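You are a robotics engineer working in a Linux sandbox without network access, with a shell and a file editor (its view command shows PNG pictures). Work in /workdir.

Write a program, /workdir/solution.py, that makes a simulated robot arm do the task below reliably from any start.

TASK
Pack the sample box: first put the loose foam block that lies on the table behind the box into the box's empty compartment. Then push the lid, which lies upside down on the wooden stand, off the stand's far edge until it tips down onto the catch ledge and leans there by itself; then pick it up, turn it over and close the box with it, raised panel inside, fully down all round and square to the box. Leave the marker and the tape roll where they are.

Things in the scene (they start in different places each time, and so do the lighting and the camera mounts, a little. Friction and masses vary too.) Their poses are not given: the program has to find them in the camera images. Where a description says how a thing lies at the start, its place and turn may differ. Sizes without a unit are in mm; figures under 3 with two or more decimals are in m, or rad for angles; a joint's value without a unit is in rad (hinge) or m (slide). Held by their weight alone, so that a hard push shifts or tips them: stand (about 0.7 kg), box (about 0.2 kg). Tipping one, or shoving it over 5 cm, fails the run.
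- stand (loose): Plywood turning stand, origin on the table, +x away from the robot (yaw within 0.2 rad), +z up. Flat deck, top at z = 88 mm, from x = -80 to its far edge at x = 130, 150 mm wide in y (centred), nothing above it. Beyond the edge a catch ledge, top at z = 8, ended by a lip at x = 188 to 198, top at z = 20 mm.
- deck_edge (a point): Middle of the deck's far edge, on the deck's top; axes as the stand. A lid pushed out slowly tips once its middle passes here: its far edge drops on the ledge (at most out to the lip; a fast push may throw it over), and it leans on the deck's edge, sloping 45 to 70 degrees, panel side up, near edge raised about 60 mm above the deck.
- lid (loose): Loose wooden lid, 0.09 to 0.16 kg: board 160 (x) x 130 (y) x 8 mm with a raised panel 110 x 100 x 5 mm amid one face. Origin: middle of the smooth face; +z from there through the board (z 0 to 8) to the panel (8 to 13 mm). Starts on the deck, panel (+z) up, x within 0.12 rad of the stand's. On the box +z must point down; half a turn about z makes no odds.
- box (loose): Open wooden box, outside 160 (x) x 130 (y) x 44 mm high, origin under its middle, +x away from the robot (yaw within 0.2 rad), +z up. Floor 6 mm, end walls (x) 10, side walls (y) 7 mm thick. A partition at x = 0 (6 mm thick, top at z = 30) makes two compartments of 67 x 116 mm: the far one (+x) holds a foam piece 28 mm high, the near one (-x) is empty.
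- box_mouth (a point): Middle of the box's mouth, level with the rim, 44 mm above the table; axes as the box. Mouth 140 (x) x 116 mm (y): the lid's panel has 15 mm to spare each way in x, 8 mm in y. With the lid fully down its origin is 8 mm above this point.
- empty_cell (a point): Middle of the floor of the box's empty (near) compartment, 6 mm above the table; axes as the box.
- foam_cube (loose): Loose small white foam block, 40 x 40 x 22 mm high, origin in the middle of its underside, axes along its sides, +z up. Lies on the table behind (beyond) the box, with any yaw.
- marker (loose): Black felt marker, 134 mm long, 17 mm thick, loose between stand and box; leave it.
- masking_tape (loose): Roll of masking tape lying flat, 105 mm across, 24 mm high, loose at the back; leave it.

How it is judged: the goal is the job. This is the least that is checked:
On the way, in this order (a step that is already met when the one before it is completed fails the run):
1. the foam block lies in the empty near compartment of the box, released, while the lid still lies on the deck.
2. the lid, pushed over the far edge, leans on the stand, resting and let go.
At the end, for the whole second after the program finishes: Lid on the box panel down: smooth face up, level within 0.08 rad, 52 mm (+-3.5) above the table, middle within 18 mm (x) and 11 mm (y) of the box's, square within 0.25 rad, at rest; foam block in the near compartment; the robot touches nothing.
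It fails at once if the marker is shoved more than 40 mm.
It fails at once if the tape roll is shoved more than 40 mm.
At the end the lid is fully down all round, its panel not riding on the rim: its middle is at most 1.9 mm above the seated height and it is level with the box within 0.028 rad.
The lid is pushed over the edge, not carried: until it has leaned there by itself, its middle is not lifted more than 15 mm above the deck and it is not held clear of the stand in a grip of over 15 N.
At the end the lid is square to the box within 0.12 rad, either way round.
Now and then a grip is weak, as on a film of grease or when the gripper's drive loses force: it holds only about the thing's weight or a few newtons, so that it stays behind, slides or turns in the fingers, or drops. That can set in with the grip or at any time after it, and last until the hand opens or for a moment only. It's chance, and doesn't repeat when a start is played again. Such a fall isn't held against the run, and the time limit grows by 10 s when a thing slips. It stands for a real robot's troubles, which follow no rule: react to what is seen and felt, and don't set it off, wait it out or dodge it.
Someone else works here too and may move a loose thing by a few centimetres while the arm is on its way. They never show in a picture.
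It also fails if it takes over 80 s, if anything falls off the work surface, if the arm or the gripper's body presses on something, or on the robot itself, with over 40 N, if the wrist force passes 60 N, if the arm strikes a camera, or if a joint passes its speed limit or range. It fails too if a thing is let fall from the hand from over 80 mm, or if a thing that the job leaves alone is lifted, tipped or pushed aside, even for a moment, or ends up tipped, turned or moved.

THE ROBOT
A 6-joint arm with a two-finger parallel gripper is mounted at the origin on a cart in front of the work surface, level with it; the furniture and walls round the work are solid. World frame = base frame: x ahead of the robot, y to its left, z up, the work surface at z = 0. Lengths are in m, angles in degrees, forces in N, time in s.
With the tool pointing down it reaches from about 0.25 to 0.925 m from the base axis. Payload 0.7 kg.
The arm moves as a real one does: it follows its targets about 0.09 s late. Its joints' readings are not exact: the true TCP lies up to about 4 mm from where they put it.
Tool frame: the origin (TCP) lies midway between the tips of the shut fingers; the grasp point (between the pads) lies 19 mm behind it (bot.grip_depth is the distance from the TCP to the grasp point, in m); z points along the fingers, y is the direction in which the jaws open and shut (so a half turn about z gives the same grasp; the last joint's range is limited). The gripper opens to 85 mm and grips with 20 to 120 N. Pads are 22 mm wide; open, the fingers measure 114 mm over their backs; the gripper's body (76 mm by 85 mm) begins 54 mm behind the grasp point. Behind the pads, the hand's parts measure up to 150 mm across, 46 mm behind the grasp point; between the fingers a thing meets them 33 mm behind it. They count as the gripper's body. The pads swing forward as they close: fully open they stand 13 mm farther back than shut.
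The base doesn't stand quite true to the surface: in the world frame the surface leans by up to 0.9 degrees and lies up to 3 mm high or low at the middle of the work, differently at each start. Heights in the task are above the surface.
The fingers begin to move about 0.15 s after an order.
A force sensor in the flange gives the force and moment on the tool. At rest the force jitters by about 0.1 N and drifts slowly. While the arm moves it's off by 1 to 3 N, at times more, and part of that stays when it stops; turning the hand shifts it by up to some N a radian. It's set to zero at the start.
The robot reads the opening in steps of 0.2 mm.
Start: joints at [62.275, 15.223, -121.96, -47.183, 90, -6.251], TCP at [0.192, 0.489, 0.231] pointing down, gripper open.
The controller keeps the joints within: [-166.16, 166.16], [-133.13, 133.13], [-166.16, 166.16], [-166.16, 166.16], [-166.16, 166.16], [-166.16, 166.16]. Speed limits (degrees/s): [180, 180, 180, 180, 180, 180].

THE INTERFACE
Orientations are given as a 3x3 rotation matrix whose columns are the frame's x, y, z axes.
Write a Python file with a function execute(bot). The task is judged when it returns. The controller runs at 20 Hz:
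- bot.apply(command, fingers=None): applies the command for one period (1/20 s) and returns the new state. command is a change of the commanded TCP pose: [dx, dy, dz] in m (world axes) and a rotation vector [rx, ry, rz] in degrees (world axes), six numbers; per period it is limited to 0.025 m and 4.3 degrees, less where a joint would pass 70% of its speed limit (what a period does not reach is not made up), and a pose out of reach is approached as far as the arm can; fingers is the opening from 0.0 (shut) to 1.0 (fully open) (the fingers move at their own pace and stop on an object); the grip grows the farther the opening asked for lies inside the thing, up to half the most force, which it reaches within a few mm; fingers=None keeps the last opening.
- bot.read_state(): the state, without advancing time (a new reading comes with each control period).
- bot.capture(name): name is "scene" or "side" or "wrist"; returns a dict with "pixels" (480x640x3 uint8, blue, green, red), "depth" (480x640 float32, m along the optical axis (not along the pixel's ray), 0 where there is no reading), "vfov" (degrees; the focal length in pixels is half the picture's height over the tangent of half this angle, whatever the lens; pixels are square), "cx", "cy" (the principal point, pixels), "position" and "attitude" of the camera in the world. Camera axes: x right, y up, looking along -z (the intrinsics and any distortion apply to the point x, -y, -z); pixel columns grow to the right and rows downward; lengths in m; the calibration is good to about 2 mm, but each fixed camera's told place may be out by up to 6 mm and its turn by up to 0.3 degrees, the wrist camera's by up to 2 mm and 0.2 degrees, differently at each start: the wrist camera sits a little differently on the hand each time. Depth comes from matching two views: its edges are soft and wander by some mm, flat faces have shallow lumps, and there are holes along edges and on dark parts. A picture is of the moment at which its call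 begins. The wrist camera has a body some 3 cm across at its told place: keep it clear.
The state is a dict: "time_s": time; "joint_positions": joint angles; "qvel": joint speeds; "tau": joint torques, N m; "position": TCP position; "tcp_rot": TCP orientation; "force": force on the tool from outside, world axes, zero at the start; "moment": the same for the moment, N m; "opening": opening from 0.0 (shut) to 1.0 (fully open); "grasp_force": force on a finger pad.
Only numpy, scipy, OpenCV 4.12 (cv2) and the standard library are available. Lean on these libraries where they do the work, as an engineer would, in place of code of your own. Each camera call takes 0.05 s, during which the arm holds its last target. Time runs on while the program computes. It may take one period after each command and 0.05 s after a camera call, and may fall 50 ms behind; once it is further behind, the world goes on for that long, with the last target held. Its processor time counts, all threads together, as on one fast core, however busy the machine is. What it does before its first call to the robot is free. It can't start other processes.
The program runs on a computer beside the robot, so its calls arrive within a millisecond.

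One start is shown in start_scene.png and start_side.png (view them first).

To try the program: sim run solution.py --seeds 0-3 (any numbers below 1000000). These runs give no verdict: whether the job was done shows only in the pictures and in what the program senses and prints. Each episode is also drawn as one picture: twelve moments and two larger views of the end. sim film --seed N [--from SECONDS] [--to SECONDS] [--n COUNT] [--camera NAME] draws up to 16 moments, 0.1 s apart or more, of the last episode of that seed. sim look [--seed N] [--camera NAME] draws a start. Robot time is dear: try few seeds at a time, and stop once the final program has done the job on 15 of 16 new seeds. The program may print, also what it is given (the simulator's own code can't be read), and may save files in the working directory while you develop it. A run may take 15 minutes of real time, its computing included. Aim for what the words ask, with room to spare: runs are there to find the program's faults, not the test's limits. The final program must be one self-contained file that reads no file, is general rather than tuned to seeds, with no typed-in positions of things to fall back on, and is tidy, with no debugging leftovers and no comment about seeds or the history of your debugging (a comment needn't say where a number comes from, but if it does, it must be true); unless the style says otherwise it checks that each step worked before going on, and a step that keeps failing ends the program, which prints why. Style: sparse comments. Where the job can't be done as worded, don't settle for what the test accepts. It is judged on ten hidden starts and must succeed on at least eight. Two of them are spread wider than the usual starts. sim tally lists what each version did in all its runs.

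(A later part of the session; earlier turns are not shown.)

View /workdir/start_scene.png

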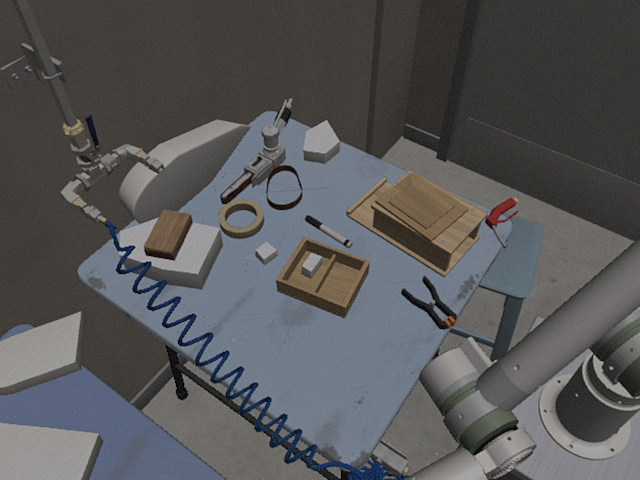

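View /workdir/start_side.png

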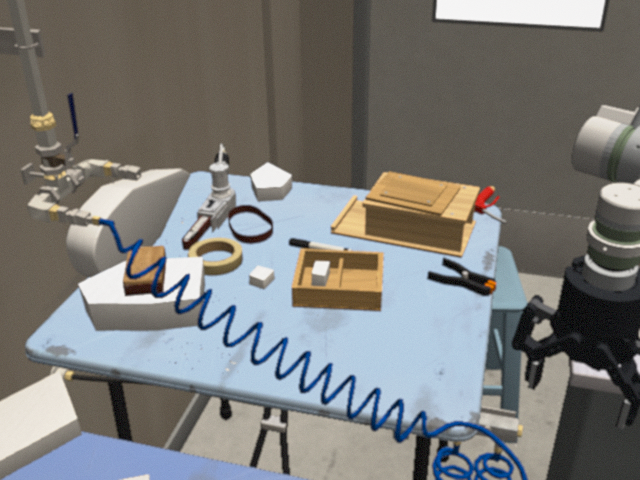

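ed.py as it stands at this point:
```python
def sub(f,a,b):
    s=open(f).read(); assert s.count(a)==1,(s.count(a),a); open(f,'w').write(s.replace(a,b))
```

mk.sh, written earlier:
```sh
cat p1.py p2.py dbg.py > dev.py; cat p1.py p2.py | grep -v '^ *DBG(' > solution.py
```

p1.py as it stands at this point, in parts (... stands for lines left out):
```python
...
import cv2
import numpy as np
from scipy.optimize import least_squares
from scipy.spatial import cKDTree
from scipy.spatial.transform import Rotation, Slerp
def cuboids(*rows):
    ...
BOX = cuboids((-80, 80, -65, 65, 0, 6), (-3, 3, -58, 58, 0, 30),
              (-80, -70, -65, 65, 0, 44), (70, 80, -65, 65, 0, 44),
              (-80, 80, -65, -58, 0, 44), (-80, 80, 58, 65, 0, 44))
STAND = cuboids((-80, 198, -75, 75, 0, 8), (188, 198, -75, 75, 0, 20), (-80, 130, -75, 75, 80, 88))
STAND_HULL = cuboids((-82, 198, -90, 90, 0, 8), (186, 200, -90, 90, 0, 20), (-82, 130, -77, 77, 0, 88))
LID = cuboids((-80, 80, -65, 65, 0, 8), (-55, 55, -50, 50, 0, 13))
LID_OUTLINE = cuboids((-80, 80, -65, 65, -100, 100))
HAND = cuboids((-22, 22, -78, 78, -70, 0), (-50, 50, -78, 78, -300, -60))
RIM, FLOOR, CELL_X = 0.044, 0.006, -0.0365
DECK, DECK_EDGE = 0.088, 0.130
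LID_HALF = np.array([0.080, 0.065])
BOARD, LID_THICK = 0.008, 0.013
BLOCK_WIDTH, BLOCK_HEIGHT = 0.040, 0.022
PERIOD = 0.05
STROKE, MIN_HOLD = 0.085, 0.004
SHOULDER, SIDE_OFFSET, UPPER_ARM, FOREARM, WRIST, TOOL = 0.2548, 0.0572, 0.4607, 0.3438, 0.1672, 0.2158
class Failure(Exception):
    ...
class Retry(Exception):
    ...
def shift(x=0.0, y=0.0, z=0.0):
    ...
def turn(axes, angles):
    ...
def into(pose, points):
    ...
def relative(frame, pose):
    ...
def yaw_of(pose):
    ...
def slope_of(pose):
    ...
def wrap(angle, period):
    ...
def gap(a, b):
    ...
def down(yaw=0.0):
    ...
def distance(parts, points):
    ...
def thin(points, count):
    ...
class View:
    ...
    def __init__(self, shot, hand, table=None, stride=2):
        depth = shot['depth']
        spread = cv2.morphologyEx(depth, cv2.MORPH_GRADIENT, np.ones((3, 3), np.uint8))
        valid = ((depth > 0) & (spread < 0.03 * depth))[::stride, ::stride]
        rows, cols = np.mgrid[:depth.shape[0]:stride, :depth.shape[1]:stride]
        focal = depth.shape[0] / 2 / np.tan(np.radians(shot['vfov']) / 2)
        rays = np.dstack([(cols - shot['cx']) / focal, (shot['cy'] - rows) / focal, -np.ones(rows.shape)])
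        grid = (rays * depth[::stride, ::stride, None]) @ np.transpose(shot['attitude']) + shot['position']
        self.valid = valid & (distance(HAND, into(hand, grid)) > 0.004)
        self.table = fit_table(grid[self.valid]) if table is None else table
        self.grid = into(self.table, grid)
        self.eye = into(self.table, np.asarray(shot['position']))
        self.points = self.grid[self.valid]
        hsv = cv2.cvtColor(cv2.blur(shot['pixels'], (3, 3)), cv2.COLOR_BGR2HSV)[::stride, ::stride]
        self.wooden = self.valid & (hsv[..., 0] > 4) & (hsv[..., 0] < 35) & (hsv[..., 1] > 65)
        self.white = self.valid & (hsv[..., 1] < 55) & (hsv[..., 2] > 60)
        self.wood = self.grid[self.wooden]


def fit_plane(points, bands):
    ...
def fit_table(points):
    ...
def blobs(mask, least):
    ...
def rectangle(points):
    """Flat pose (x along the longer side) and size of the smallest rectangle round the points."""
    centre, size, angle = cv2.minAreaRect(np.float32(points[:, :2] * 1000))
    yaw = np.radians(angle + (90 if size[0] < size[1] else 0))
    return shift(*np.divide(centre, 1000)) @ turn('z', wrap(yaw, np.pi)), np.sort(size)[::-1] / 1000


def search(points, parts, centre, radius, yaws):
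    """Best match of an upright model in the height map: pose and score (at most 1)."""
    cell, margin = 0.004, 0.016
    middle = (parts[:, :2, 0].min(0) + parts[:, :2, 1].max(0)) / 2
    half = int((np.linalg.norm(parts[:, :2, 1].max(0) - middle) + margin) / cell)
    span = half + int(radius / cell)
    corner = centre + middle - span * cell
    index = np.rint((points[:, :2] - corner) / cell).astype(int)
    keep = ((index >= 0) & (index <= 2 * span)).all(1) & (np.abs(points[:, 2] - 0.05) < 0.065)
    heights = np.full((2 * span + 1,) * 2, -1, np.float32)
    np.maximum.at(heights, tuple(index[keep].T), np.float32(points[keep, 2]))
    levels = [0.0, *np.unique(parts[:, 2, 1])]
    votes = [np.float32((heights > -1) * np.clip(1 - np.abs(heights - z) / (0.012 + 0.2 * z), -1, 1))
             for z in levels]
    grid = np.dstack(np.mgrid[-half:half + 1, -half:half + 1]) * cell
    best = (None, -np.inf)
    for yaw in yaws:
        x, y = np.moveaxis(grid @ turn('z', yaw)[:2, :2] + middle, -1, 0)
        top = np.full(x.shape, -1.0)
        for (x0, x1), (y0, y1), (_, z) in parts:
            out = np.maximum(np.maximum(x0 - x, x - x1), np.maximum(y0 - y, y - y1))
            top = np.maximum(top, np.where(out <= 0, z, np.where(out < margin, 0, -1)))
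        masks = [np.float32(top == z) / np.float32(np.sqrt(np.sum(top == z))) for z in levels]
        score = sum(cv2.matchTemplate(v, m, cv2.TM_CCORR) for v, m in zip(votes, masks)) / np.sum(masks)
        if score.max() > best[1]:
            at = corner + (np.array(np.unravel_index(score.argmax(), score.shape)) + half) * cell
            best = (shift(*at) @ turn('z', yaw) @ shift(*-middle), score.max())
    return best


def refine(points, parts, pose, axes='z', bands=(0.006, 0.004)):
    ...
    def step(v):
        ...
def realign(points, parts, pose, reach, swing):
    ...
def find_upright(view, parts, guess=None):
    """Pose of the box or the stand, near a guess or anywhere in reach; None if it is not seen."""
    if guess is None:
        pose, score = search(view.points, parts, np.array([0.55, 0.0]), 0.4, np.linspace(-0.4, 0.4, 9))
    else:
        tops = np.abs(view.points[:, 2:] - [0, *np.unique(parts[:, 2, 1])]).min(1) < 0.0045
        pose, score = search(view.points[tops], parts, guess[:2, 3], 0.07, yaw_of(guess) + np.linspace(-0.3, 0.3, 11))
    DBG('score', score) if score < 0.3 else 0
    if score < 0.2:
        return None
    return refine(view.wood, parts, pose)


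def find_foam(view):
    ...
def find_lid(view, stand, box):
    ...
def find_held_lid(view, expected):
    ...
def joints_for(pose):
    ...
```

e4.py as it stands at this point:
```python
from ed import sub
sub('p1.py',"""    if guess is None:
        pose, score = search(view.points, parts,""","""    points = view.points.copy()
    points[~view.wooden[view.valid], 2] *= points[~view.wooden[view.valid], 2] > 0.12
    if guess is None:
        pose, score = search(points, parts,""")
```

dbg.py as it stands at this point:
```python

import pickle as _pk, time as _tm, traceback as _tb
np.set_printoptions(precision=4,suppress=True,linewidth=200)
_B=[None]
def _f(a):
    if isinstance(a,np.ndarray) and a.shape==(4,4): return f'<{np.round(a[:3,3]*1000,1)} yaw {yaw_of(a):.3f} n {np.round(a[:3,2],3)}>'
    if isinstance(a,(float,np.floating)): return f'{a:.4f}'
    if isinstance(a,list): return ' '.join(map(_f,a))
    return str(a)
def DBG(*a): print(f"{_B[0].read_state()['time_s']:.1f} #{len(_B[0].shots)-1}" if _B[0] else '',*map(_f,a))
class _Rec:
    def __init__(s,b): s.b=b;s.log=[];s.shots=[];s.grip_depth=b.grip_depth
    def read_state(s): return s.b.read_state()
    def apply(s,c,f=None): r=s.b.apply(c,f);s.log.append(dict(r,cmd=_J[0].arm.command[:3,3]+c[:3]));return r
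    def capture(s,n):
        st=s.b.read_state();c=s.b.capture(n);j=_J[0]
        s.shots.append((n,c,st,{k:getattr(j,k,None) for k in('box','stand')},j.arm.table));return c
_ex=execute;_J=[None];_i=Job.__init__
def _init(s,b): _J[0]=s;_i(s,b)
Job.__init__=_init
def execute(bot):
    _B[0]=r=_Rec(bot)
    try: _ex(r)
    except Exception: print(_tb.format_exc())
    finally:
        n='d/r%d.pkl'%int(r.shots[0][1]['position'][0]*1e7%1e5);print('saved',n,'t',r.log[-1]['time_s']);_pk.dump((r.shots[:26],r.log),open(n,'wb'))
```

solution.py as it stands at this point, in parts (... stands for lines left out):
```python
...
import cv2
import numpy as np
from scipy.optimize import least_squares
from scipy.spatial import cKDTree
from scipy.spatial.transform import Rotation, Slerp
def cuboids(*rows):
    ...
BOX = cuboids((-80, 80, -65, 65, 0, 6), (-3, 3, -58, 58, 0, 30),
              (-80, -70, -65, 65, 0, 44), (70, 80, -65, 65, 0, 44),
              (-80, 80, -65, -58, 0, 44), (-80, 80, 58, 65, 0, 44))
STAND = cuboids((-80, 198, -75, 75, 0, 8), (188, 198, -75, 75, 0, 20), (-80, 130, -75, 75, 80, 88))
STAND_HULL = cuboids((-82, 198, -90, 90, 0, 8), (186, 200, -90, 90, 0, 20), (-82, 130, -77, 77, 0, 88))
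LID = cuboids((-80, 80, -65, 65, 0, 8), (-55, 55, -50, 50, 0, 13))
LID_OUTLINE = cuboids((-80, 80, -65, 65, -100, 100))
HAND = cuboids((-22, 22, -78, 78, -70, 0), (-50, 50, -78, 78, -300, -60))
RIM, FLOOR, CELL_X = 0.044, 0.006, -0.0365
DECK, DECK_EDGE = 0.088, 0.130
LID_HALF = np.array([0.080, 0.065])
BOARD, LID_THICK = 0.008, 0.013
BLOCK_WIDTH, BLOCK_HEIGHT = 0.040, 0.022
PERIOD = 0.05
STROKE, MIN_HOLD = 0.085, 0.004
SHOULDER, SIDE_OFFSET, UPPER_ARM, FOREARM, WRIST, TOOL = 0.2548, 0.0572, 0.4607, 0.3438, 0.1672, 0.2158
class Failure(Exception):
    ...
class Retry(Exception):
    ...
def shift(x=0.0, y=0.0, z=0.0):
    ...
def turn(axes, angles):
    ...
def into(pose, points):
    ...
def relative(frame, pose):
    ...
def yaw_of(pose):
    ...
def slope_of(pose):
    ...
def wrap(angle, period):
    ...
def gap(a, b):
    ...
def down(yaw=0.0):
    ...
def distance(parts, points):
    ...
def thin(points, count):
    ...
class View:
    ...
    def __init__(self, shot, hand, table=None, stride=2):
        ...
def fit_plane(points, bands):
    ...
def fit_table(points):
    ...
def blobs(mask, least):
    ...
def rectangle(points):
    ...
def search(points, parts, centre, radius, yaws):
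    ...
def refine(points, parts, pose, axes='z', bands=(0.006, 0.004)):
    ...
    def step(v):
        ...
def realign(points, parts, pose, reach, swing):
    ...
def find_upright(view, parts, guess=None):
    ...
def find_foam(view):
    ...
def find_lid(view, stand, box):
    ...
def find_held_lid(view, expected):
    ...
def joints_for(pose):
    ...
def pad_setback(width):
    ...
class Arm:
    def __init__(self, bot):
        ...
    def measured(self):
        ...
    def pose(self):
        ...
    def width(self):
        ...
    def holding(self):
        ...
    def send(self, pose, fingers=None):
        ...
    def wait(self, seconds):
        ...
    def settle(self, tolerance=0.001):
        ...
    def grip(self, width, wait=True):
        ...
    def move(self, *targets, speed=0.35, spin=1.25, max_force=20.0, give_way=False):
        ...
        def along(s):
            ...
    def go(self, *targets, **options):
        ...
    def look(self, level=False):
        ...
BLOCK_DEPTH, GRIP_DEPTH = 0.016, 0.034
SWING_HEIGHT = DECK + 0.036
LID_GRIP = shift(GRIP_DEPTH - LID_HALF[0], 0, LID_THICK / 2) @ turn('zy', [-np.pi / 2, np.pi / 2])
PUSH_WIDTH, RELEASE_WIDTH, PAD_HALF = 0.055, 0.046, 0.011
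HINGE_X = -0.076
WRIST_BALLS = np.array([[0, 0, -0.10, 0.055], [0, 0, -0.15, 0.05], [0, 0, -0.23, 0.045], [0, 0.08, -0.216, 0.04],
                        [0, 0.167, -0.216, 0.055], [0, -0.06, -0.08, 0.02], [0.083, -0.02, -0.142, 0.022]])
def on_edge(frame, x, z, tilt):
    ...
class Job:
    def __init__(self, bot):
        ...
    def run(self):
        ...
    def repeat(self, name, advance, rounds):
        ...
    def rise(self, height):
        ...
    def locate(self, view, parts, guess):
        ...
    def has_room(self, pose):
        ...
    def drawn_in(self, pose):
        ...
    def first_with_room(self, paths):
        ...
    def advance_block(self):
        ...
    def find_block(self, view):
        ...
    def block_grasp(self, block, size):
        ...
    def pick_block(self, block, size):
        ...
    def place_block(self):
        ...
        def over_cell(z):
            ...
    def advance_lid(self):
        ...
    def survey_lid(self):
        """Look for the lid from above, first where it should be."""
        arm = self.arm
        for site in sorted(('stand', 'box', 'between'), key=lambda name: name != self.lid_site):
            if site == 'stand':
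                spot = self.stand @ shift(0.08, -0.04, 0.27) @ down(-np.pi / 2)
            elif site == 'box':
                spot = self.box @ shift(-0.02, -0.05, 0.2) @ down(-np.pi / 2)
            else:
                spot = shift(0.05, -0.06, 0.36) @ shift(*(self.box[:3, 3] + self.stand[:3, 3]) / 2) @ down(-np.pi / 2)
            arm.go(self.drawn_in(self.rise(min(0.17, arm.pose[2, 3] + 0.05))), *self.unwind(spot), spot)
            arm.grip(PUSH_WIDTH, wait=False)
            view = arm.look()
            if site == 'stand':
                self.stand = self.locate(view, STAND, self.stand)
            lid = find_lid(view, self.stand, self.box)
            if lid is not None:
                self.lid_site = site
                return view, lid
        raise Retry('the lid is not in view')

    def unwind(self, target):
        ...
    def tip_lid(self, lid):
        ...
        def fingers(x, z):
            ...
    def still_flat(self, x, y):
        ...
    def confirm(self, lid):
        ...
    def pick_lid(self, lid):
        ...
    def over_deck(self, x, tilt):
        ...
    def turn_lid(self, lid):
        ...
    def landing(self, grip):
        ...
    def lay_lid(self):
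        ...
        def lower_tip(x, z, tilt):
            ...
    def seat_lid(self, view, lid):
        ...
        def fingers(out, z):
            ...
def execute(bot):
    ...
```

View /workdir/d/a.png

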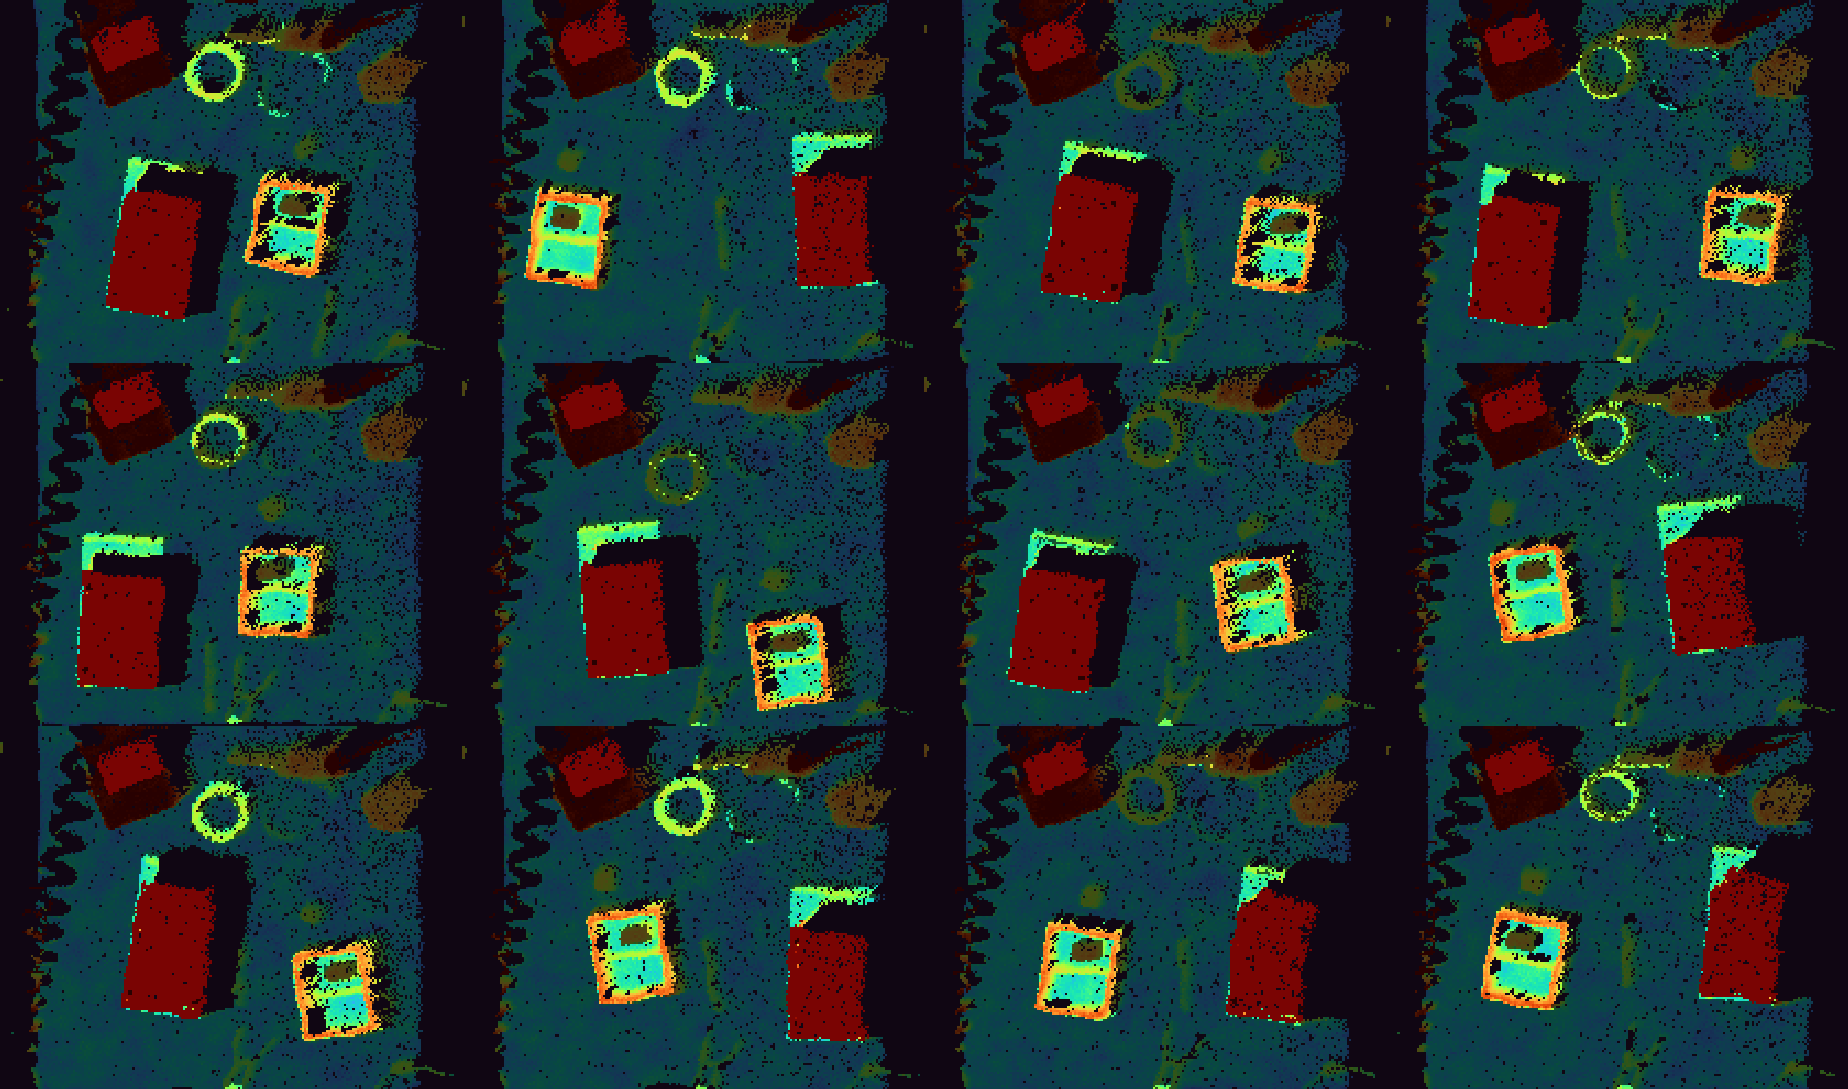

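```bash
cd /workdir; cat > e4.py <<'E'
from ed import sub
f='p1.py'
sub(f,"def search(points, parts,","def search(points, wooden, parts,")
sub(f,"an upright model in","an upright wooden model in")
sub(f,"""    votes = [np.float32((heights > -1) * np.clip(1 - np.abs(heights - z) / (0.012 + 0.2 * z), -1, 1))
             for z in levels]
""","""    votes = [np.where(wood == (z > 0), 1 - np.abs(heights - z) / (0.015 + 0.2 * z), -1) for z in levels]
    votes = [np.float32((heights > -1) * np.maximum(vote, -1)) for vote in votes]
""")
sub(f,"    levels = [0.0","    wood = np.zeros(heights.shape, bool)\n    wood[tuple(index[keep & wooden].T)] = True\n    levels = [0.0")
sub(f,"    if guess is None:\n        pose, score = search(view.points, parts,","    wooden = view.wooden[view.valid]\n    if guess is None:\n        pose, score = search(view.points, wooden, parts,")
sub(f,"search(view.points[tops], parts, guess[:2, 3], 0.07, yaw_of(guess) + np.linspace(-0.3, 0.3, 11))","search(view.points[tops], wooden[tops], parts, guess[:2, 3], 0.07,\n                             yaw_of(guess) + np.linspace(-0.3, 0.3, 11))")
sub(f,"score < 0.2:","score < 0.12:")
sub(f,"DBG('score', score) if score < 0.3 else 0","DBG('score', score)")
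E
python3 e4.py; sh mk.sh; cat > t5.py <<'E'
exec(open('lib.py').read())
for n in open('d/list').read().split():
    x=pickle.load(open(n,'rb'));v=vw(x);sc=[];D=DBG;DBG=lambda *a:sc.append(a[1])
    b,s=find_upright(v,BOX),find_upright(v,STAND);DBG=D
    hsv=cv2.cvtColor(cv2.blur(x[1]['pixels'],(3,3)),cv2.COLOR_BGR2HSV)
    q=into(s,v.grid);m=v.valid&(abs(q-[.02,0,.095])<[.09,.06,.02]).all(-1);q=into(b,v.grid);m2=v.valid&(abs(q-[-.04,0,.02])<[.035,.06,.03]).all(-1)
    DBG(sc,b,s,np.percentile(hsv[m][:,1],2),np.percentile(hsv[m2][:,1],5))
E
python3 t5.py | sed 's/n \[0. 0. 1.\]//g' && sim run dev.py --seeds 2-3
```

```text
 0.2812 0.4020 <[ 540.9 -124.1    4. ] yaw -0.197 > <[460.9 120.    2.5] yaw -0.162 > 85.0000 101.4500
 0.3570 0.4652 <[516.4 209.    3.5] yaw -0.115 > <[ 512.9 -284.5    4.7] yaw 0.044 > 87.0000 92.0000
 0.2457 0.4529 <[ 505.8 -239.9    4.2] yaw -0.138 > <[489.5  99.9   6. ] yaw -0.167 > 72.0000 73.0000
 0.2489 0.4249 <[ 522.6 -245.4    4.6] yaw -0.107 > <[446.2 165.8   0.8] yaw -0.111 > 73.0000 81.0000
 0.2659 0.5012 <[ 536.  -104.9    3.2] yaw -0.054 > <[443.2 179.9   5.8] yaw -0.038 > 76.0000 67.0000
 0.3041 0.5125 <[ 407.3 -191.2    4.1] yaw 0.088 > <[464.7  99.3   4.5] yaw 0.074 > 80.0000 80.0000
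 0.2476 0.4607 <[ 516.6 -199.7    4.9] yaw 0.148 > <[441.9 159.6   4.5] yaw -0.161 > 66.0000 81.3000
 0.3371 0.4915 <[533.5 137.3   2.7] yaw 0.209 > <[ 506.5 -192.8    1.9] yaw 0.122 > 74.0000 95.0000
 0.2702 0.3433 <[ 466.5 -205.9    3.9] yaw 0.097 > <[509.6  92.    0.8] yaw -0.144 > 87.0000 86.0000
 0.3174 0.4656 <[535.5  94.3   3.5] yaw 0.161 > <[ 459.9 -268.8    5.3] yaw -0.033 > 87.0000 104.0000
 0.3371 0.3755 <[505.6 120.1   2.4] yaw -0.147 > <[ 496.7 -233.1    3.5] yaw -0.089 > 77.9200 91.0000
 0.3418 0.3578 <[524.9 148.5   2.8] yaw -0.186 > <[ 532.5 -254.3    2.2] yaw -0.098 > 78.0000 96.0000
seed 2: ran (40.67 s, 0.27 s of it while the program computed)
  peaks (forces smoothed over 0.04 s; joint_speed as a share of its limit): {'wrist_N': 14.6, 'joint_speed': 0.51}
  printed:
    0.1 #0 score 0.2812
    0.2 #0 score 0.4020
    0.2 #0 scene <[ 540.9 -124.1    4. ] yaw -0.197 n [0. 0. 1.]> <[460.9 120.    2.5] yaw -0.162 n [0. 0. 1.]>
    3.0 #1 score 0.5741
    3.0 #1 located <[ 539.5 -132.5   -0.1] yaw -0.171 n [0. 0. 1.]>
    3.0 #1 block in box 0.1493 -0.0044 0.0225
    6.3 #2 block width 0.0352
    8.2 #3 score 0.3743
    8.2 #3 located <[ 539.6 -131.8    0.9] yaw -0.169 n [0. 0. 1.]>
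    12.1 #4 score 0.4716
    12.1 #4 located <[ 539.5 -132.9   -0. ] yaw -0.173 n [0. 0. 1.]>
    12.1 #4 block in box -0.0396 -0.0003 0.0282
    14.1 #5 score 0.4772
    14.1 #5 located <[457.8 119.3  -0.1] yaw -0.154 n [0. 0. 1.]>
    14.1 #5 lid on stand <[62.4  0.  88. ] yaw -0.013 n [0.002 0.    1.   ]> foot [ 0.1424 -0.001   0.0878]
    15.9 #6 confirm 8000 0.0000
    17.9 #6 CONTACT [-6.2962 -1.088  11.9082]
    18.5 #6 touch True 0.0019 0.0545
    25.8 #8 score 0.5480
    25.8 #8 located <[457.5 119.7  -0.1] yaw -0.160 n [0. 0. 1.]>
    25.8 #8 lid size [0.1545 0.1142]
    25.8 #8 lid on stand <[137.1   1.1  76.2] yaw -0.001 n [0.858 0.004 0.514]> foot [0.1782 0.0011 0.0075]
    27.3 #9 confirm 7242 0.0000
    28.9 #9 lid width 0.0113
    33.5 #10 score 0.2804
    33.5 #10 located <[ 542.2 -129.4    1.4] yaw -0.173 n [0. 0. 1.]>
    33.6 #10 held <[-0.2 -0.6 -0. ] yaw 0.002 n [-0. -0.  1.]> 0.0113 tilt 0.3428
    34.8 #10 release tilt 0.6131
    39.4 #11 lid on box <[ 0.6  2.5 50.8] yaw 0.033 n [-0.002 -0.    -1.   ]>
    39.4 #11 FINAL 0.0520 0.0011 0.0006 0.0025 0.0326
    The box is packed and closed.
    saved d/r98267.pkl t 39.3167
seed 3: ran (41.91 s, 0.31 s of it while the program computed)
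  peaks (forces smoothed over 0.04 s; joint_speed as a share of its limit): {'wrist_N': 15.51, 'joint_speed': 0.51}
  printed:
    0.1 #0 score 0.3570
    0.2 #0 score 0.4652
    0.2 #0 scene <[516.4 209.    3.5] yaw -0.115 n [0. 0. 1.]> <[ 512.9 -284.5    4.7] yaw 0.044 n [0. 0. 1.]>
    2.4 #1 score 0.5504
    2.4 #1 located <[510.  212.3   0.1] yaw -0.128 n [0. 0. 1.]>
    2.4 #1 block in box 0.1460 0.0149 0.0222
    5.5 #2 block width 0.0350
    7.5 #3 score 0.4085
    7.5 #3 located <[509.6 212.2   0. ] yaw -0.128 n [0. 0. 1.]>
    11.6 #4 score 0.4546
    11.6 #4 located <[509.7 212.2   0.1] yaw -0.129 n [0. 0. 1.]>
    11.6 #4 block in box -0.0364 -0.0026 0.0282
    13.6 #5 score 0.4793
    13.6 #5 located <[ 505.4 -276.9    1.1] yaw 0.042 n [0. 0. 1.]>
    13.6 #5 lid on stand <[35.5 -2.9 87.6] yaw -0.016 n [-0.004 -0.001  1.   ]> foot [ 0.1155 -0.0042  0.088 ]
    15.4 #6 confirm 8000 0.0000
    17.8 #6 CONTACT [-7.0588  4.8844 13.4055]
    18.4 #6 touch True -0.0008 0.0274
    26.6 #8 score 0.5225
    26.6 #8 located <[ 504.4 -277.     0.7] yaw 0.039 n [0. 0. 1.]>
    26.6 #8 lid size [0.1526 0.1256]
    26.6 #8 lid on stand <[137.7   1.2  77.2] yaw -0.003 n [ 0.858 -0.003  0.514]> foot [0.1788 0.0011 0.0085]
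    28.0 #9 confirm 7977 0.0000
    29.6 #9 lid width 0.0110
    34.9 #10 score 0.3368
    34.9 #10 located <[511.6 212.9  -0.6] yaw -0.131 n [0. 0. 1.]>
    35.0 #10 held <[ 0.  -0.6 -0. ] yaw 0.000 n [-0.  0.  1.]> 0.0110 tilt 0.3888
    36.1 #10 release tilt 0.6131
    40.6 #11 lid on box <[ 2.9 -1.6 52.4] yaw -0.014 n [ 0.002 -0.001 -1.   ]>
    40.6 #11 FINAL 0.0519 0.0007 0.0029 -0.0016 -0.0145
    The box is packed and closed.
    saved d/r68670.pkl t 40.5583
seed 2 drawn, picture: /workdir/pics/film_23_2.png
seed 3 drawn, picture: /workdir/pics/film_23_3.png
2 run
```

```bash
cd /workdir; python3 -c "
exec(open('lib.py').read())
r=[]
for n in ('r98267','r68670'):
  S,L=load(n);trace(L,18.6,24,4);print()
  for i in (1,7,8):
    x=S[i];v=vw(x);m=np.dstack([v.white,v.wooden,~v.valid]).astype('u1')*255
    r.append(np.vstack([x[1]['pixels'],cv2.resize(m,(640,480))]))
cv2.imwrite('d/a.png',cv2.resize(np.vstack([np.hstack(r[:3]),np.hstack(r[3:])]),None,fx=.8,fy=.8))"
```

View /workdir/d/a.png

```text
18.64 [420.  124.   85.7] [-1.6  0.1 -1.1] [-1.9 -0.8 -0.2] [ 0.01 -0.02 -0.03] 55.0 0.0
18.84 [420.5 124.1  86.9] [-1.1  0.2 -0.3] [-1.3 -0.9 -0.4] [ 0.   -0.02 -0.02] 55.0 0.0
19.04 [421.5 124.2  87.6] [-0.5  0.4  0.4] [-2.2 -1.1 -0.3] [-0.   -0.02 -0.03] 55.0 0.0
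19.24 [422.7 124.4  87.7] [-1.   0.8  0.6] [-2.4 -1.3  0.2] [-0.01 -0.01 -0.03] 55.0 0.0
19.44 [425.  124.8  88. ] [-1.   1.6  0.9] [-1.6 -1.3 -0.9] [ 0.01 -0.02 -0.03] 55.0 0.0
19.64 [427.4 125.   88.3] [-1.1  2.1  1.1] [-2.8 -1.3 -0.5] [ 0.01 -0.02 -0.04] 55.0 0.0
19.84 [430.7 123.6  88.6] [-2.9  1.6  1.3] [-3.6 -1.9 -0.1] [-0.    0.1  -0.05] 55.0 0.3
20.04 [438.9 121.9  89.5] [-2.5  1.   2. ] [-3.5 -0.9 -0.2] [ 0.03  0.08 -0.04] 55.0 0.2
20.24 [446.5 120.5  89.1] [-2.8  0.9  0.8] [-5.2 -0.5  4.3] [ 0.11  0.52 -0.03] 55.0 2.9
20.44 [454.2 119.2  89.5] [-3.   0.8  0.6] [-2.7 -0.8  0.9] [ 0.04  0.09 -0.03] 55.0 0.3
20.64 [461.9 117.9  89.4] [-3.   0.7  0.4] [-3.3 -0.5  0.6] [ 0.04  0.14 -0.02] 55.0 0.6
20.84 [469.8 116.7  89.5] [-3.1  0.7  0.4] [-3.5 -1.5 -0.1] [ 0.03  0.08 -0.04] 55.0 0.2
21.04 [477.6 115.5  89.6] [-3.   0.8  0.4] [-3.1  0.4  0.5] [ 0.02  0.08 -0.03] 55.0 0.2
21.24 [485.5 114.3  89.8] [-3.   0.8  0.4] [-3.6  0.1 -0.5] [ 0.03  0.08 -0.03] 55.0 0.2
21.44 [493.  113.1  90. ] [-1.4  0.5  0.5] [-2.9 -1.5 -0.2] [ 0.03  0.08 -0.03] 55.0 0.2
21.64 [496.3 112.6  89.9] [-1.1  0.5  0.5] [-3.4 -1.4  0.7] [ 0.03  0.14 -0.03] 55.0 0.5
21.84 [498.8 112.2  89.9] [-0.3  0.4  0.6] [-2.7 -1.9  0.3] [ 0.04  0.15 -0.03] 55.0 0.6
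22.04 [499.4 112.1  89.9] [0.2 0.3 0.5] [-3.2 -2.   0.4] [ 0.04  0.18 -0.03] 55.0 0.8
22.24 [499.4 112.1  89.9] [ 2.4 -0.1  0.6] [-2.8 -2.   0.8] [ 0.05  0.17 -0.02] 55.0 0.8
22.44 [495.9 111.8  88.8] [ 3.3 -1.1 -0.3] [-3.  -2.6 -0.3] [ 0.02 -0.01 -0.02] 55.0 0.0
22.64 [491.8 111.3  87.6] [ 0.5 -1.7 -1.5] [-1.8 -1.7  0.3] [ 0.   -0.01 -0.02] 55.0 0.0
22.84 [491.7 112.1  88.8] [ 0.4 -0.9 -0.3] [-1.9 -1.2 -0.2] [ 0.01 -0.03 -0.02] 55.0 0.0
23.09 [491.5 113.2  89.5] [ 0.9 -0.  -0.6] [-1.7 -1.3  0.2] [-0.01 -0.03 -0.03] 55.0 0.0
23.29 [486.6 114.   96.7] [ 5.8 -0.5 -6.9] [-2.6 -1.6 -0.2] [ 0.   -0.04 -0.03] 55.0 0.0
23.49 [474.1 115.8 118.7] [  1.4   0.3 -11.4] [-1.5 -1.3  0.2] [ 0.02 -0.06 -0.02] 55.0 0.0
23.69 [467.7 115.6 145.3] [-2.5 -0.  -9.7] [-1.8 -1.3  0.8] [ 0.02 -0.01 -0.03] 55.0 0.0
23.89 [467.5 115.8 161.6] [-1.1  0.1 -3.2] [-1.7 -1.   0.3] [ 0.01 -0.02 -0.03] 55.0 0.0

18.60 [ 439.8 -282.4   79.1] [-1.2  0.8 -1.3] [ 0.8 -1.6 -0.9] [-0.04  0.   -0.02] 55.0 0.0
18.80 [ 439.9 -282.5   80.5] [-1.   0.7 -0.3] [ 0.4 -1.3 -1.1] [-0.02  0.01 -0.01] 55.0 0.0
19.00 [ 440.  -282.6   80.7] [-1.   0.6 -0. ] [ 0.5 -1.7 -1.2] [-0.03  0.03 -0.02] 55.0 0.0
19.20 [ 441.1 -282.7   81.2] [-0.4  0.4  0.4] [ 0.5 -2.1 -1.2] [-0.03  0.01 -0.02] 55.0 0.0
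19.40 [ 442.9 -282.8   81.7] [-0.8  0.2  0.9] [ 0.1 -2.8 -1. ] [-0.03  0.02 -0.01] 55.0 0.0
19.60 [ 445.5 -282.9   82.4] [-0.5  0.   1.6] [-0.2 -2.4 -1.1] [-0.03  0.02 -0.02] 55.0 0.0
19.80 [ 448.  -283.    83.2] [-0.3 -0.1  2.3] [ 0.3 -2.  -0.9] [-0.01  0.02 -0.02] 55.0 0.0
20.00 [ 451.9 -283.    82.9] [-2.9 -0.4  1.8] [-3.6 -1.3  3.9] [-0.16  0.52 -0.05] 55.0 2.3
20.20 [ 459.8 -282.4   83.1] [-2.9 -0.2  0.8] [-3.  -2.6  2.1] [-0.19  0.45 -0.06] 55.0 2.0
20.40 [ 467.6 -281.7   83.3] [-3.   0.2  0.4] [-2.8 -2.1  1.3] [-0.14  0.41 -0.04] 55.0 1.8
20.60 [ 475.4 -281.3   83.4] [-3.1  0.3  0.1] [-1.9 -2.2  1.4] [-0.1   0.33 -0.04] 55.0 1.3
20.80 [ 483.3 -280.9   83.7] [-3.1  0.4  0.3] [-1.2 -2.1 -0.7] [-0.05  0.24 -0.01] 55.0 0.7
21.00 [ 491.2 -280.6   83.8] [-3.1  0.3  0.3] [-1.3 -1.3  0.1] [-0.05  0.24 -0.02] 55.0 0.7
21.20 [ 499.1 -280.3   83.9] [-3.   0.3  0.4] [ 0.  -1.4 -0.1] [-0.05  0.21 -0.01] 55.0 0.6
21.40 [ 507. -280.   84.] [-3.   0.3  0.4] [-1.2 -1.9  0.4] [-0.04  0.2  -0.01] 55.0 0.5
21.60 [ 514.9 -279.6   84.2] [-3.   0.3  0.4] [-2.  -1.7  0.1] [-0.04  0.19 -0.01] 55.0 0.4
21.80 [ 522.8 -279.3   84.3] [-3.   0.3  0.4] [-0.5 -2.2 -0.7] [-0.02  0.15 -0.  ] 55.0 0.3
22.00 [ 530.7 -279.    84.5] [-3.   0.2  0.4] [-0.5 -1.4 -1.8] [-0.03  0.17 -0.01] 55.0 0.3
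22.20 [ 538.5 -278.7   84.7] [-2.3  0.2  0.5] [-1.  -1.4 -0.5] [-0.02  0.16 -0.01] 55.0 0.3
22.40 [ 542.8 -278.5   84.8] [-1.   0.3  0.5] [-2.1 -1.4 -0.4] [-0.02  0.21 -0.02] 55.0 0.5
22.60 [ 545.5 -278.5   84.8] [-0.6  0.2  0.6] [-1.2 -2.2  0.1] [-0.04  0.21 -0.02] 55.0 0.6
22.80 [ 546.5 -278.5   84.8] [0.1 0.2 0.6] [-0.9 -1.9  0.1] [-0.03  0.23 -0.02] 55.0 0.7
23.00 [ 546.5 -278.5   84.8] [1.5 0.3 0.6] [-1.3 -1.9  0.1] [-0.03  0.22 -0.01] 55.0 0.7
23.20 [ 545.2 -277.6   84. ] [ 4.6  1.4 -0. ] [ 1.1 -1.4 -0.2] [-0.03 -0.01 -0.  ] 55.0 0.0
23.40 [ 540.1 -276.3   82. ] [ 1.7  2.7 -2. ] [ 0.8 -2.6 -1.3] [-0.03  0.02 -0.01] 55.0 0.0
23.60 [ 538.9 -278.    83.7] [ 0.5  1.  -0.2] [ 0.8 -1.9 -1.2] [-0.03  0.01 -0.02] 55.0 0.0
23.80 [ 538.6 -278.6   84.3] [0.2 0.4 0.3] [ 0.4 -1.1 -0.8] [-0.02  0.01 -0.01] 55.0 0.0
```

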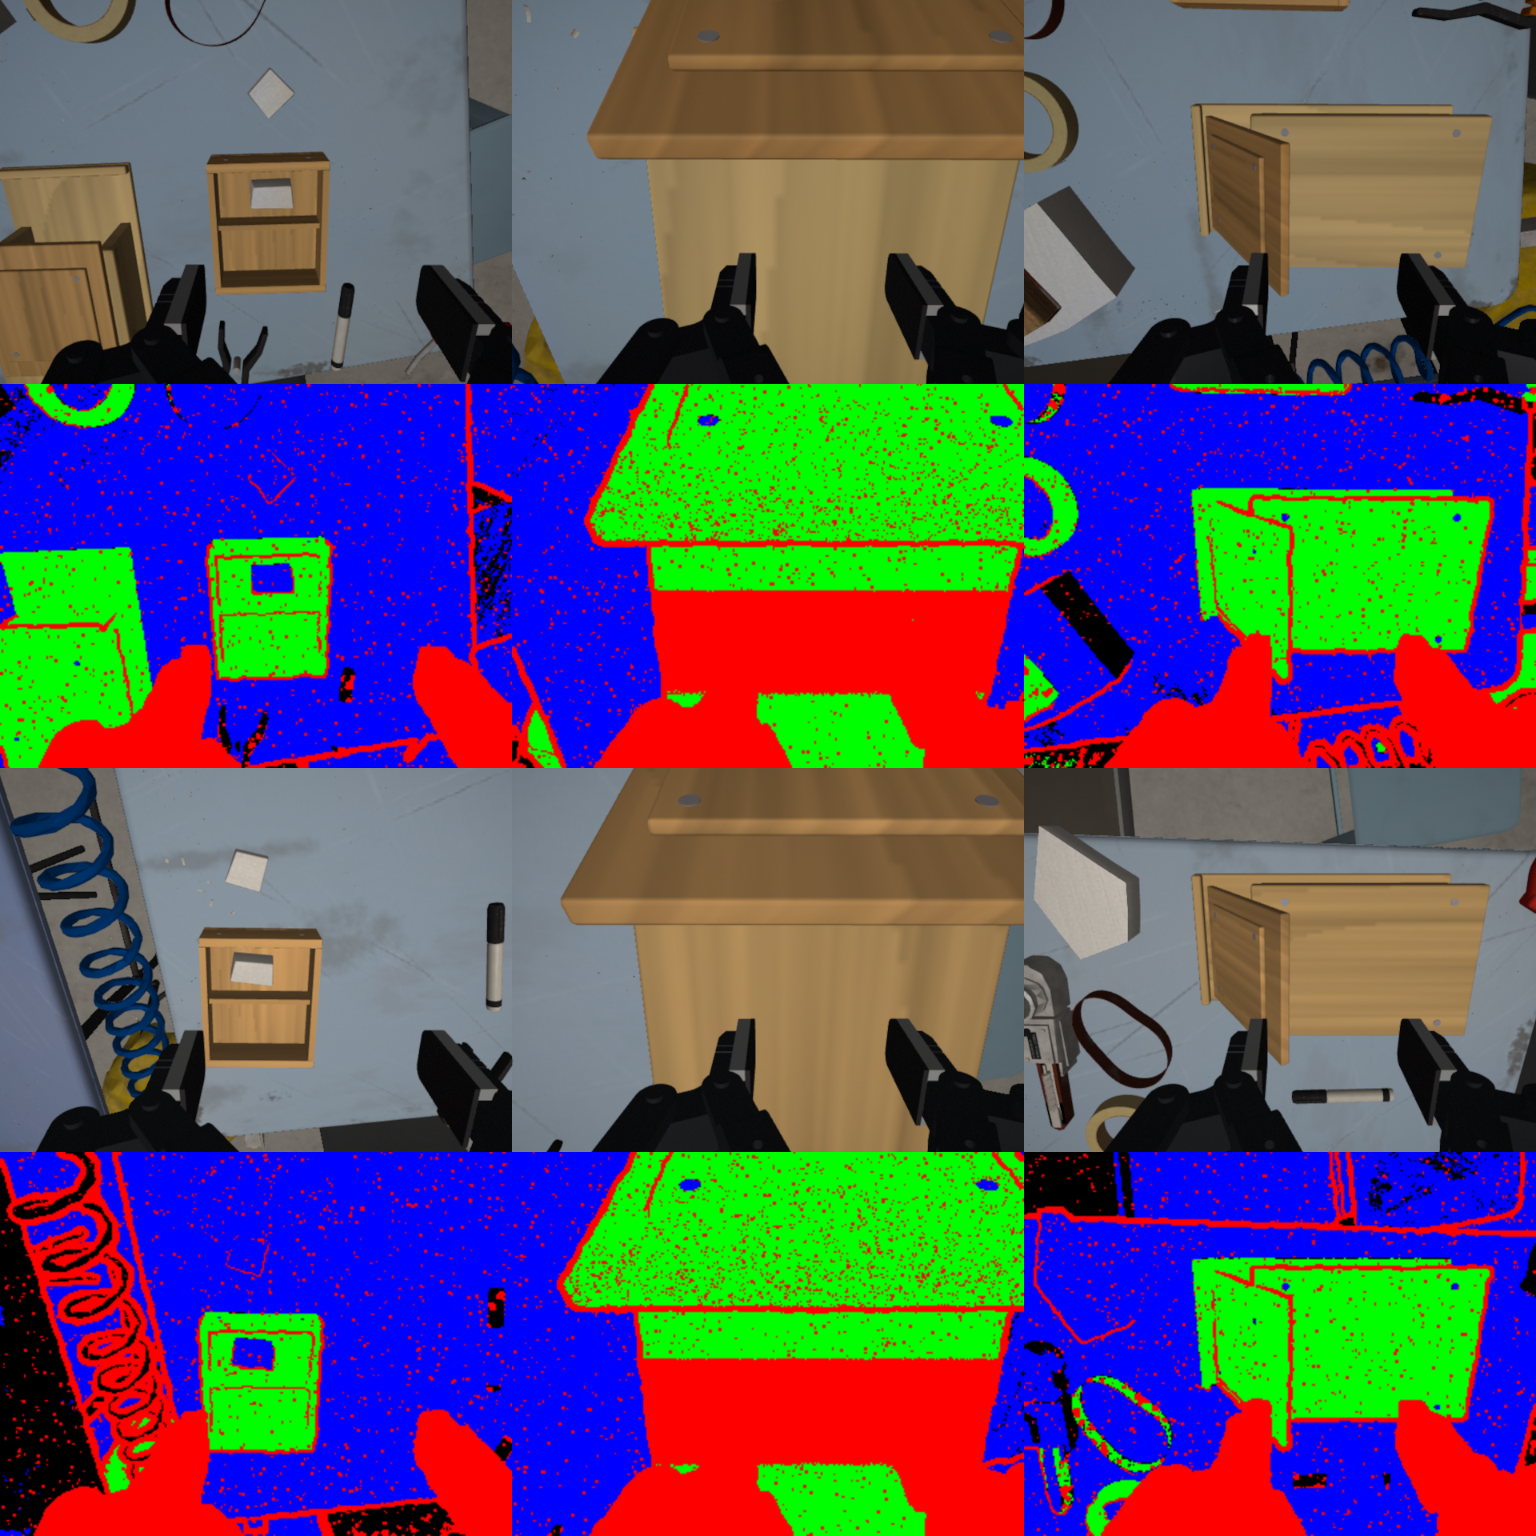

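```bash
cd /workdir; cat > e5.py <<'E'
from ed import sub
sub('p2.py',"shift(0.08, -0.04, 0.27) @ down","shift(0.17, -0.025, 0.27) @ turn('y', 0.3) @ down")
sub('p2.py',"shift(-0.02, -0.05, 0.2)","shift(-0.02, -0.035, 0.22)")
sub('p1.py',"> 65)","> 52)")
sub('p1.py',"depth = shot['depth']","depth = cv2.medianBlur(shot['depth'], 3)")
sub('p1.py',"DBG('score', score)","DBG('score', score) if score < 0.24 else 0")
sub('p2.py',"DBG('located', pose)","DBG('located', pose, 'from', guess) if gap(pose, guess) > 0.012 else 0")
sub('dbg.py',"""yaw {yaw_of(a):.3f} n {np.round(a[:3,2],3)}>'""","""yaw {yaw_of(a):.3f} {np.round(a[:3,2],2) if a[2,2]<.9995 else ""}>'""")
E
python3 e5.py; sh mk.sh; sim run dev.py --seeds 4-9
```

```text
seed 4: ran (41.51 s, 0.26 s of it while the program computed)
  peaks (forces smoothed over 0.04 s; joint_speed as a share of its limit): {'wrist_N': 15.73, 'joint_speed': 0.51}
  printed:
    0.2 #0 scene <[ 505.4 -240.1    0.5] yaw -0.139 > <[490.6 100.2  -0.5] yaw -0.162 >
    3.2 #1 block in box 0.1496 0.0294 0.0223
    6.6 #2 block width 0.0336
    12.6 #4 block in box -0.0367 -0.0005 0.0278
    14.4 #5 lid on stand <[57.3  5.4 88. ] yaw -0.016 > foot [0.1373 0.0042 0.0882]
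    16.3 #6 confirm 8000 0.0000
    18.2 #6 CONTACT [-6.4838 -0.9538 11.3959]
    18.8 #6 touch True 0.0029 0.0492
    26.3 #8 lid on stand <[136.6   6.8  77.8] yaw 0.007 [ 0.87 -0.    0.49]> foot [0.1756 0.0071 0.0079]
    28.1 #9 confirm 6496 0.0000
    29.7 #9 lid width 0.0115
    34.6 #10 held <[ 0.1 -1.  -0. ] yaw -0.004 > 0.0113 tilt 0.3424
    35.7 #10 release tilt 0.6131
    40.2 #11 lid on box <[ 2.7  2.5 50.1] yaw 0.017 [ 0.  0. -1.]>
    40.2 #11 FINAL 0.0520 0.0005 0.0027 0.0025 0.0175
    The box is packed and closed.
    saved d/r72090.pkl t 40.1583
seed 5: ran (41.48 s, 0.28 s of it while the program computed)
  peaks (forces smoothed over 0.04 s; joint_speed as a share of its limit): {'wrist_N': 15.59, 'joint_speed': 0.51}
  printed:
    0.2 #0 scene <[ 522.2 -245.5    0.6] yaw -0.103 > <[445.3 166.1  -0.3] yaw -0.111 >
    3.3 #1 block in box 0.1414 0.0194 0.0222
    6.4 #2 block width 0.0352
    12.3 #4 block in box -0.0371 -0.0058 0.0280
    14.2 #5 lid on stand <[64.8 -1.8 88.1] yaw -0.059 > foot [ 0.1447 -0.0065  0.0879]
    16.1 #6 confirm 8000 0.0000
    18.0 #6 CONTACT [-5.6217 -1.677  12.0419]
    18.6 #6 touch True 0.0029 0.0537
    25.9 #8 lid on stand <[136.2   2.   77.8] yaw 0.005 [ 0.88 -0.    0.48]> foot [0.1746 0.0022 0.0076]
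    27.7 #9 confirm 6738 0.0000
    29.3 #9 lid width 0.0115
    34.5 #10 held <[ 0.4 -0.8  0. ] yaw -0.006 > 0.0113 tilt 0.3427
    35.6 #10 release tilt 0.6131
    40.2 #11 lid on box <[ 4.6  3.7 49.8] yaw 0.028 [-0.  0. -1.]>
    40.2 #11 FINAL 0.0522 0.0003 0.0046 0.0037 0.0281
    The box is packed and closed.
    saved d/r24870.pkl t 40.125
seed 6: ran (42.18 s, 0.28 s of it while the program computed)
  peaks (forces smoothed over 0.04 s; joint_speed as a share of its limit): {'wrist_N': 16.11, 'joint_speed': 0.51}
  printed:
    0.2 #0 scene <[ 535.3 -104.8    3. ] yaw -0.047 > <[439.  180.6  -0.2] yaw -0.048 >
    2.9 #1 block in box 0.1537 0.0199 0.0221
    6.1 #2 block width 0.0350
    12.2 #4 block in box -0.0369 -0.0022 0.0281
    14.1 #5 lid on stand <[37.  -8.2 87.5] yaw -0.121 > foot [ 0.1164 -0.0178  0.0877]
    15.9 #6 confirm 8000 0.0000
    18.3 #6 CONTACT [-5.9305 -1.1397 12.0859]
    18.9 #6 touch True -0.0014 0.0216
    27.2 #8 lid on stand <[137.    1.6  77.2] yaw 0.004 [0.87 0.   0.49]> foot [0.1764 0.0018 0.0076]
    29.0 #9 confirm 7113 0.0000
    30.6 #9 lid width 0.0110
    35.2 #10 held <[-0.6 -1.1 -0. ] yaw -0.004 > 0.0110 tilt 0.3425
    36.4 #10 release tilt 0.6131
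    40.9 #11 lid on box <[ 2.1  3.2 52.3] yaw 0.037 [ 0. -0. -1.]>
    40.9 #11 FINAL 0.0518 0.0003 0.0021 0.0032 0.0367
    The box is packed and closed.
    saved d/r59410.pkl t 40.8333
seed 7: ran (41.4 s, 0.35 s of it while the program computed)
  peaks (forces smoothed over 0.04 s; joint_speed as a share of its limit): {'wrist_N': 13.62, 'joint_speed': 0.51}
  printed:
    0.2 #0 scene <[ 407.5 -196.5    1.8] yaw 0.122 > <[464.7  98.7   3.9] yaw 0.074 >
    2.9 #1 block in box 0.1519 0.0108 0.0223
    6.0 #2 block width 0.0355
    11.8 #4 block in box -0.0384 -0.0025 0.0281
    13.8 #5 lid on stand <[37.5 -4.8 88.1] yaw 0.003 > foot [ 0.1175 -0.0045  0.0882]
    15.7 #6 confirm 8000 0.0000
    17.7 #6 CONTACT [-5.0701 -0.8123  9.286 ]
    18.3 #6 touch True 0.0019 0.0302
    26.2 #8 lid on stand <[136.4  -3.5  77.7] yaw 0.004 [0.87 0.   0.49]> foot [ 0.1755 -0.0033  0.0078]
    28.2 #9 confirm 6845 0.0000
    29.8 #9 lid width 0.0113
    34.6 #10 held <[-1.4 -1.3 -0. ] yaw -0.003 > 0.0113 tilt 0.3893
    35.8 #10 release tilt 0.6131
    40.0 #11 lid on box <[ 4.8  2.9 51.6] yaw 0.014 [ 0.  0. -1.]>
    40.0 #11 FINAL 0.0521 0.0005 0.0048 0.0029 0.0142
    The box is packed and closed.
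    saved d/r68740.pkl t 39.975
seed 8: ran (42.31 s, 0.31 s of it while the program computed)
  peaks (forces smoothed over 0.04 s; joint_speed as a share of its limit): {'wrist_N': 12.96, 'joint_speed': 0.51}
  printed:
    0.3 #0 scene <[ 516.4 -200.3    4.5] yaw 0.147 > <[441.6 159.7   2.9] yaw -0.157 >
    3.1 #1 block in box 0.1370 -0.0082 0.0224
    6.3 #2 block width 0.0355
    12.0 #4 block in box -0.0394 -0.0005 0.0282
    14.0 #5 located <[431.6 174.    0.3] yaw -0.157 > from <[441.6 159.7   2.9] yaw -0.157 >
    14.0 #5 lid on stand <[32.5  6.  88.3] yaw 0.119 > foot [0.1119 0.0155 0.0882]
    15.9 #6 confirm 8000 0.0000
    17.9 #6 CONTACT [-2.9789 -1.7033  7.359 ]
    18.5 #6 touch True 0.0018 0.0172
    26.8 #8 lid size [0.148  0.1291]
    26.8 #8 lid on stand <[140.5  -0.9  74.7] yaw -0.005 [ 0.84 -0.    0.54]> foot [ 0.1836 -0.0011  0.0073]
    28.7 #9 confirm 6352 0.0000
    30.3 #9 lid width 0.0113
    35.3 #10 held <[-1.4 -1.1 -0. ] yaw 0.005 > 0.0113 tilt 0.3423
    36.5 #10 release tilt 0.6131
    41.0 #11 lid on box <[ 3.7  2.  51.7] yaw 0.012 [-0.  0. -1.]>
    41.0 #11 FINAL 0.0521 0.0004 0.0037 0.0020 0.0117
    The box is packed and closed.
    saved d/r73992.pkl t 40.9583
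seed 9: ran (41.28 s, 0.33 s of it while the program computed)
  peaks (forces smoothed over 0.04 s; joint_speed as a share of its limit): {'wrist_N': 12.68, 'joint_speed': 0.51}
  printed:
    0.2 #0 scene <[534.2 136.6   4.5] yaw 0.190 > <[ 506.  -192.8    0.7] yaw 0.125 >
    2.4 #1 block in box 0.1507 0.0298 0.0221
    5.5 #2 block width 0.0352
    11.6 #4 block in box -0.0373 -0.0030 0.0281
    13.4 #5 lid on stand <[52.2 -1.2 87.9] yaw -0.117 > foot [ 0.1316 -0.0105  0.0877]
    15.3 #6 confirm 8000 0.0000
    17.6 #6 CONTACT [-0.4225  0.323   4.4773]
    18.1 #6 touch True -0.0001 0.0370
    26.1 #8 lid on stand <[139.4  10.   75.8] yaw -0.009 [ 0.86 -0.    0.51]> foot [0.1803 0.0097 0.0071]
    27.9 #9 confirm 7678 0.0000
    29.5 #9 lid width 0.0113
    34.2 #10 held <[-0.4  0.8 -0. ] yaw 0.003 > 0.0110 tilt 0.3424
    35.4 #10 release tilt 0.6131
    40.0 #11 lid on box <[ 0.5 -0.  51.3] yaw 0.012 [-0. -0. -1.]>
    40.0 #11 FINAL 0.0519 0.0002 0.0005 -0.0000 0.0123
    The box is packed and closed.
    saved d/r45551.pkl t 39.925
seed 4 drawn, picture: /workdir/pics/film_29_4.png
seed 5 drawn, picture: /workdir/pics/film_29_5.png
seed 6 drawn, picture: /workdir/pics/film_29_6.png
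seed 7 drawn, picture: /workdir/pics/film_29_7.png
seed 8 drawn, picture: /workdir/pics/film_29_8.png
seed 9 drawn, picture: /workdir/pics/film_29_9.png
6 run
```

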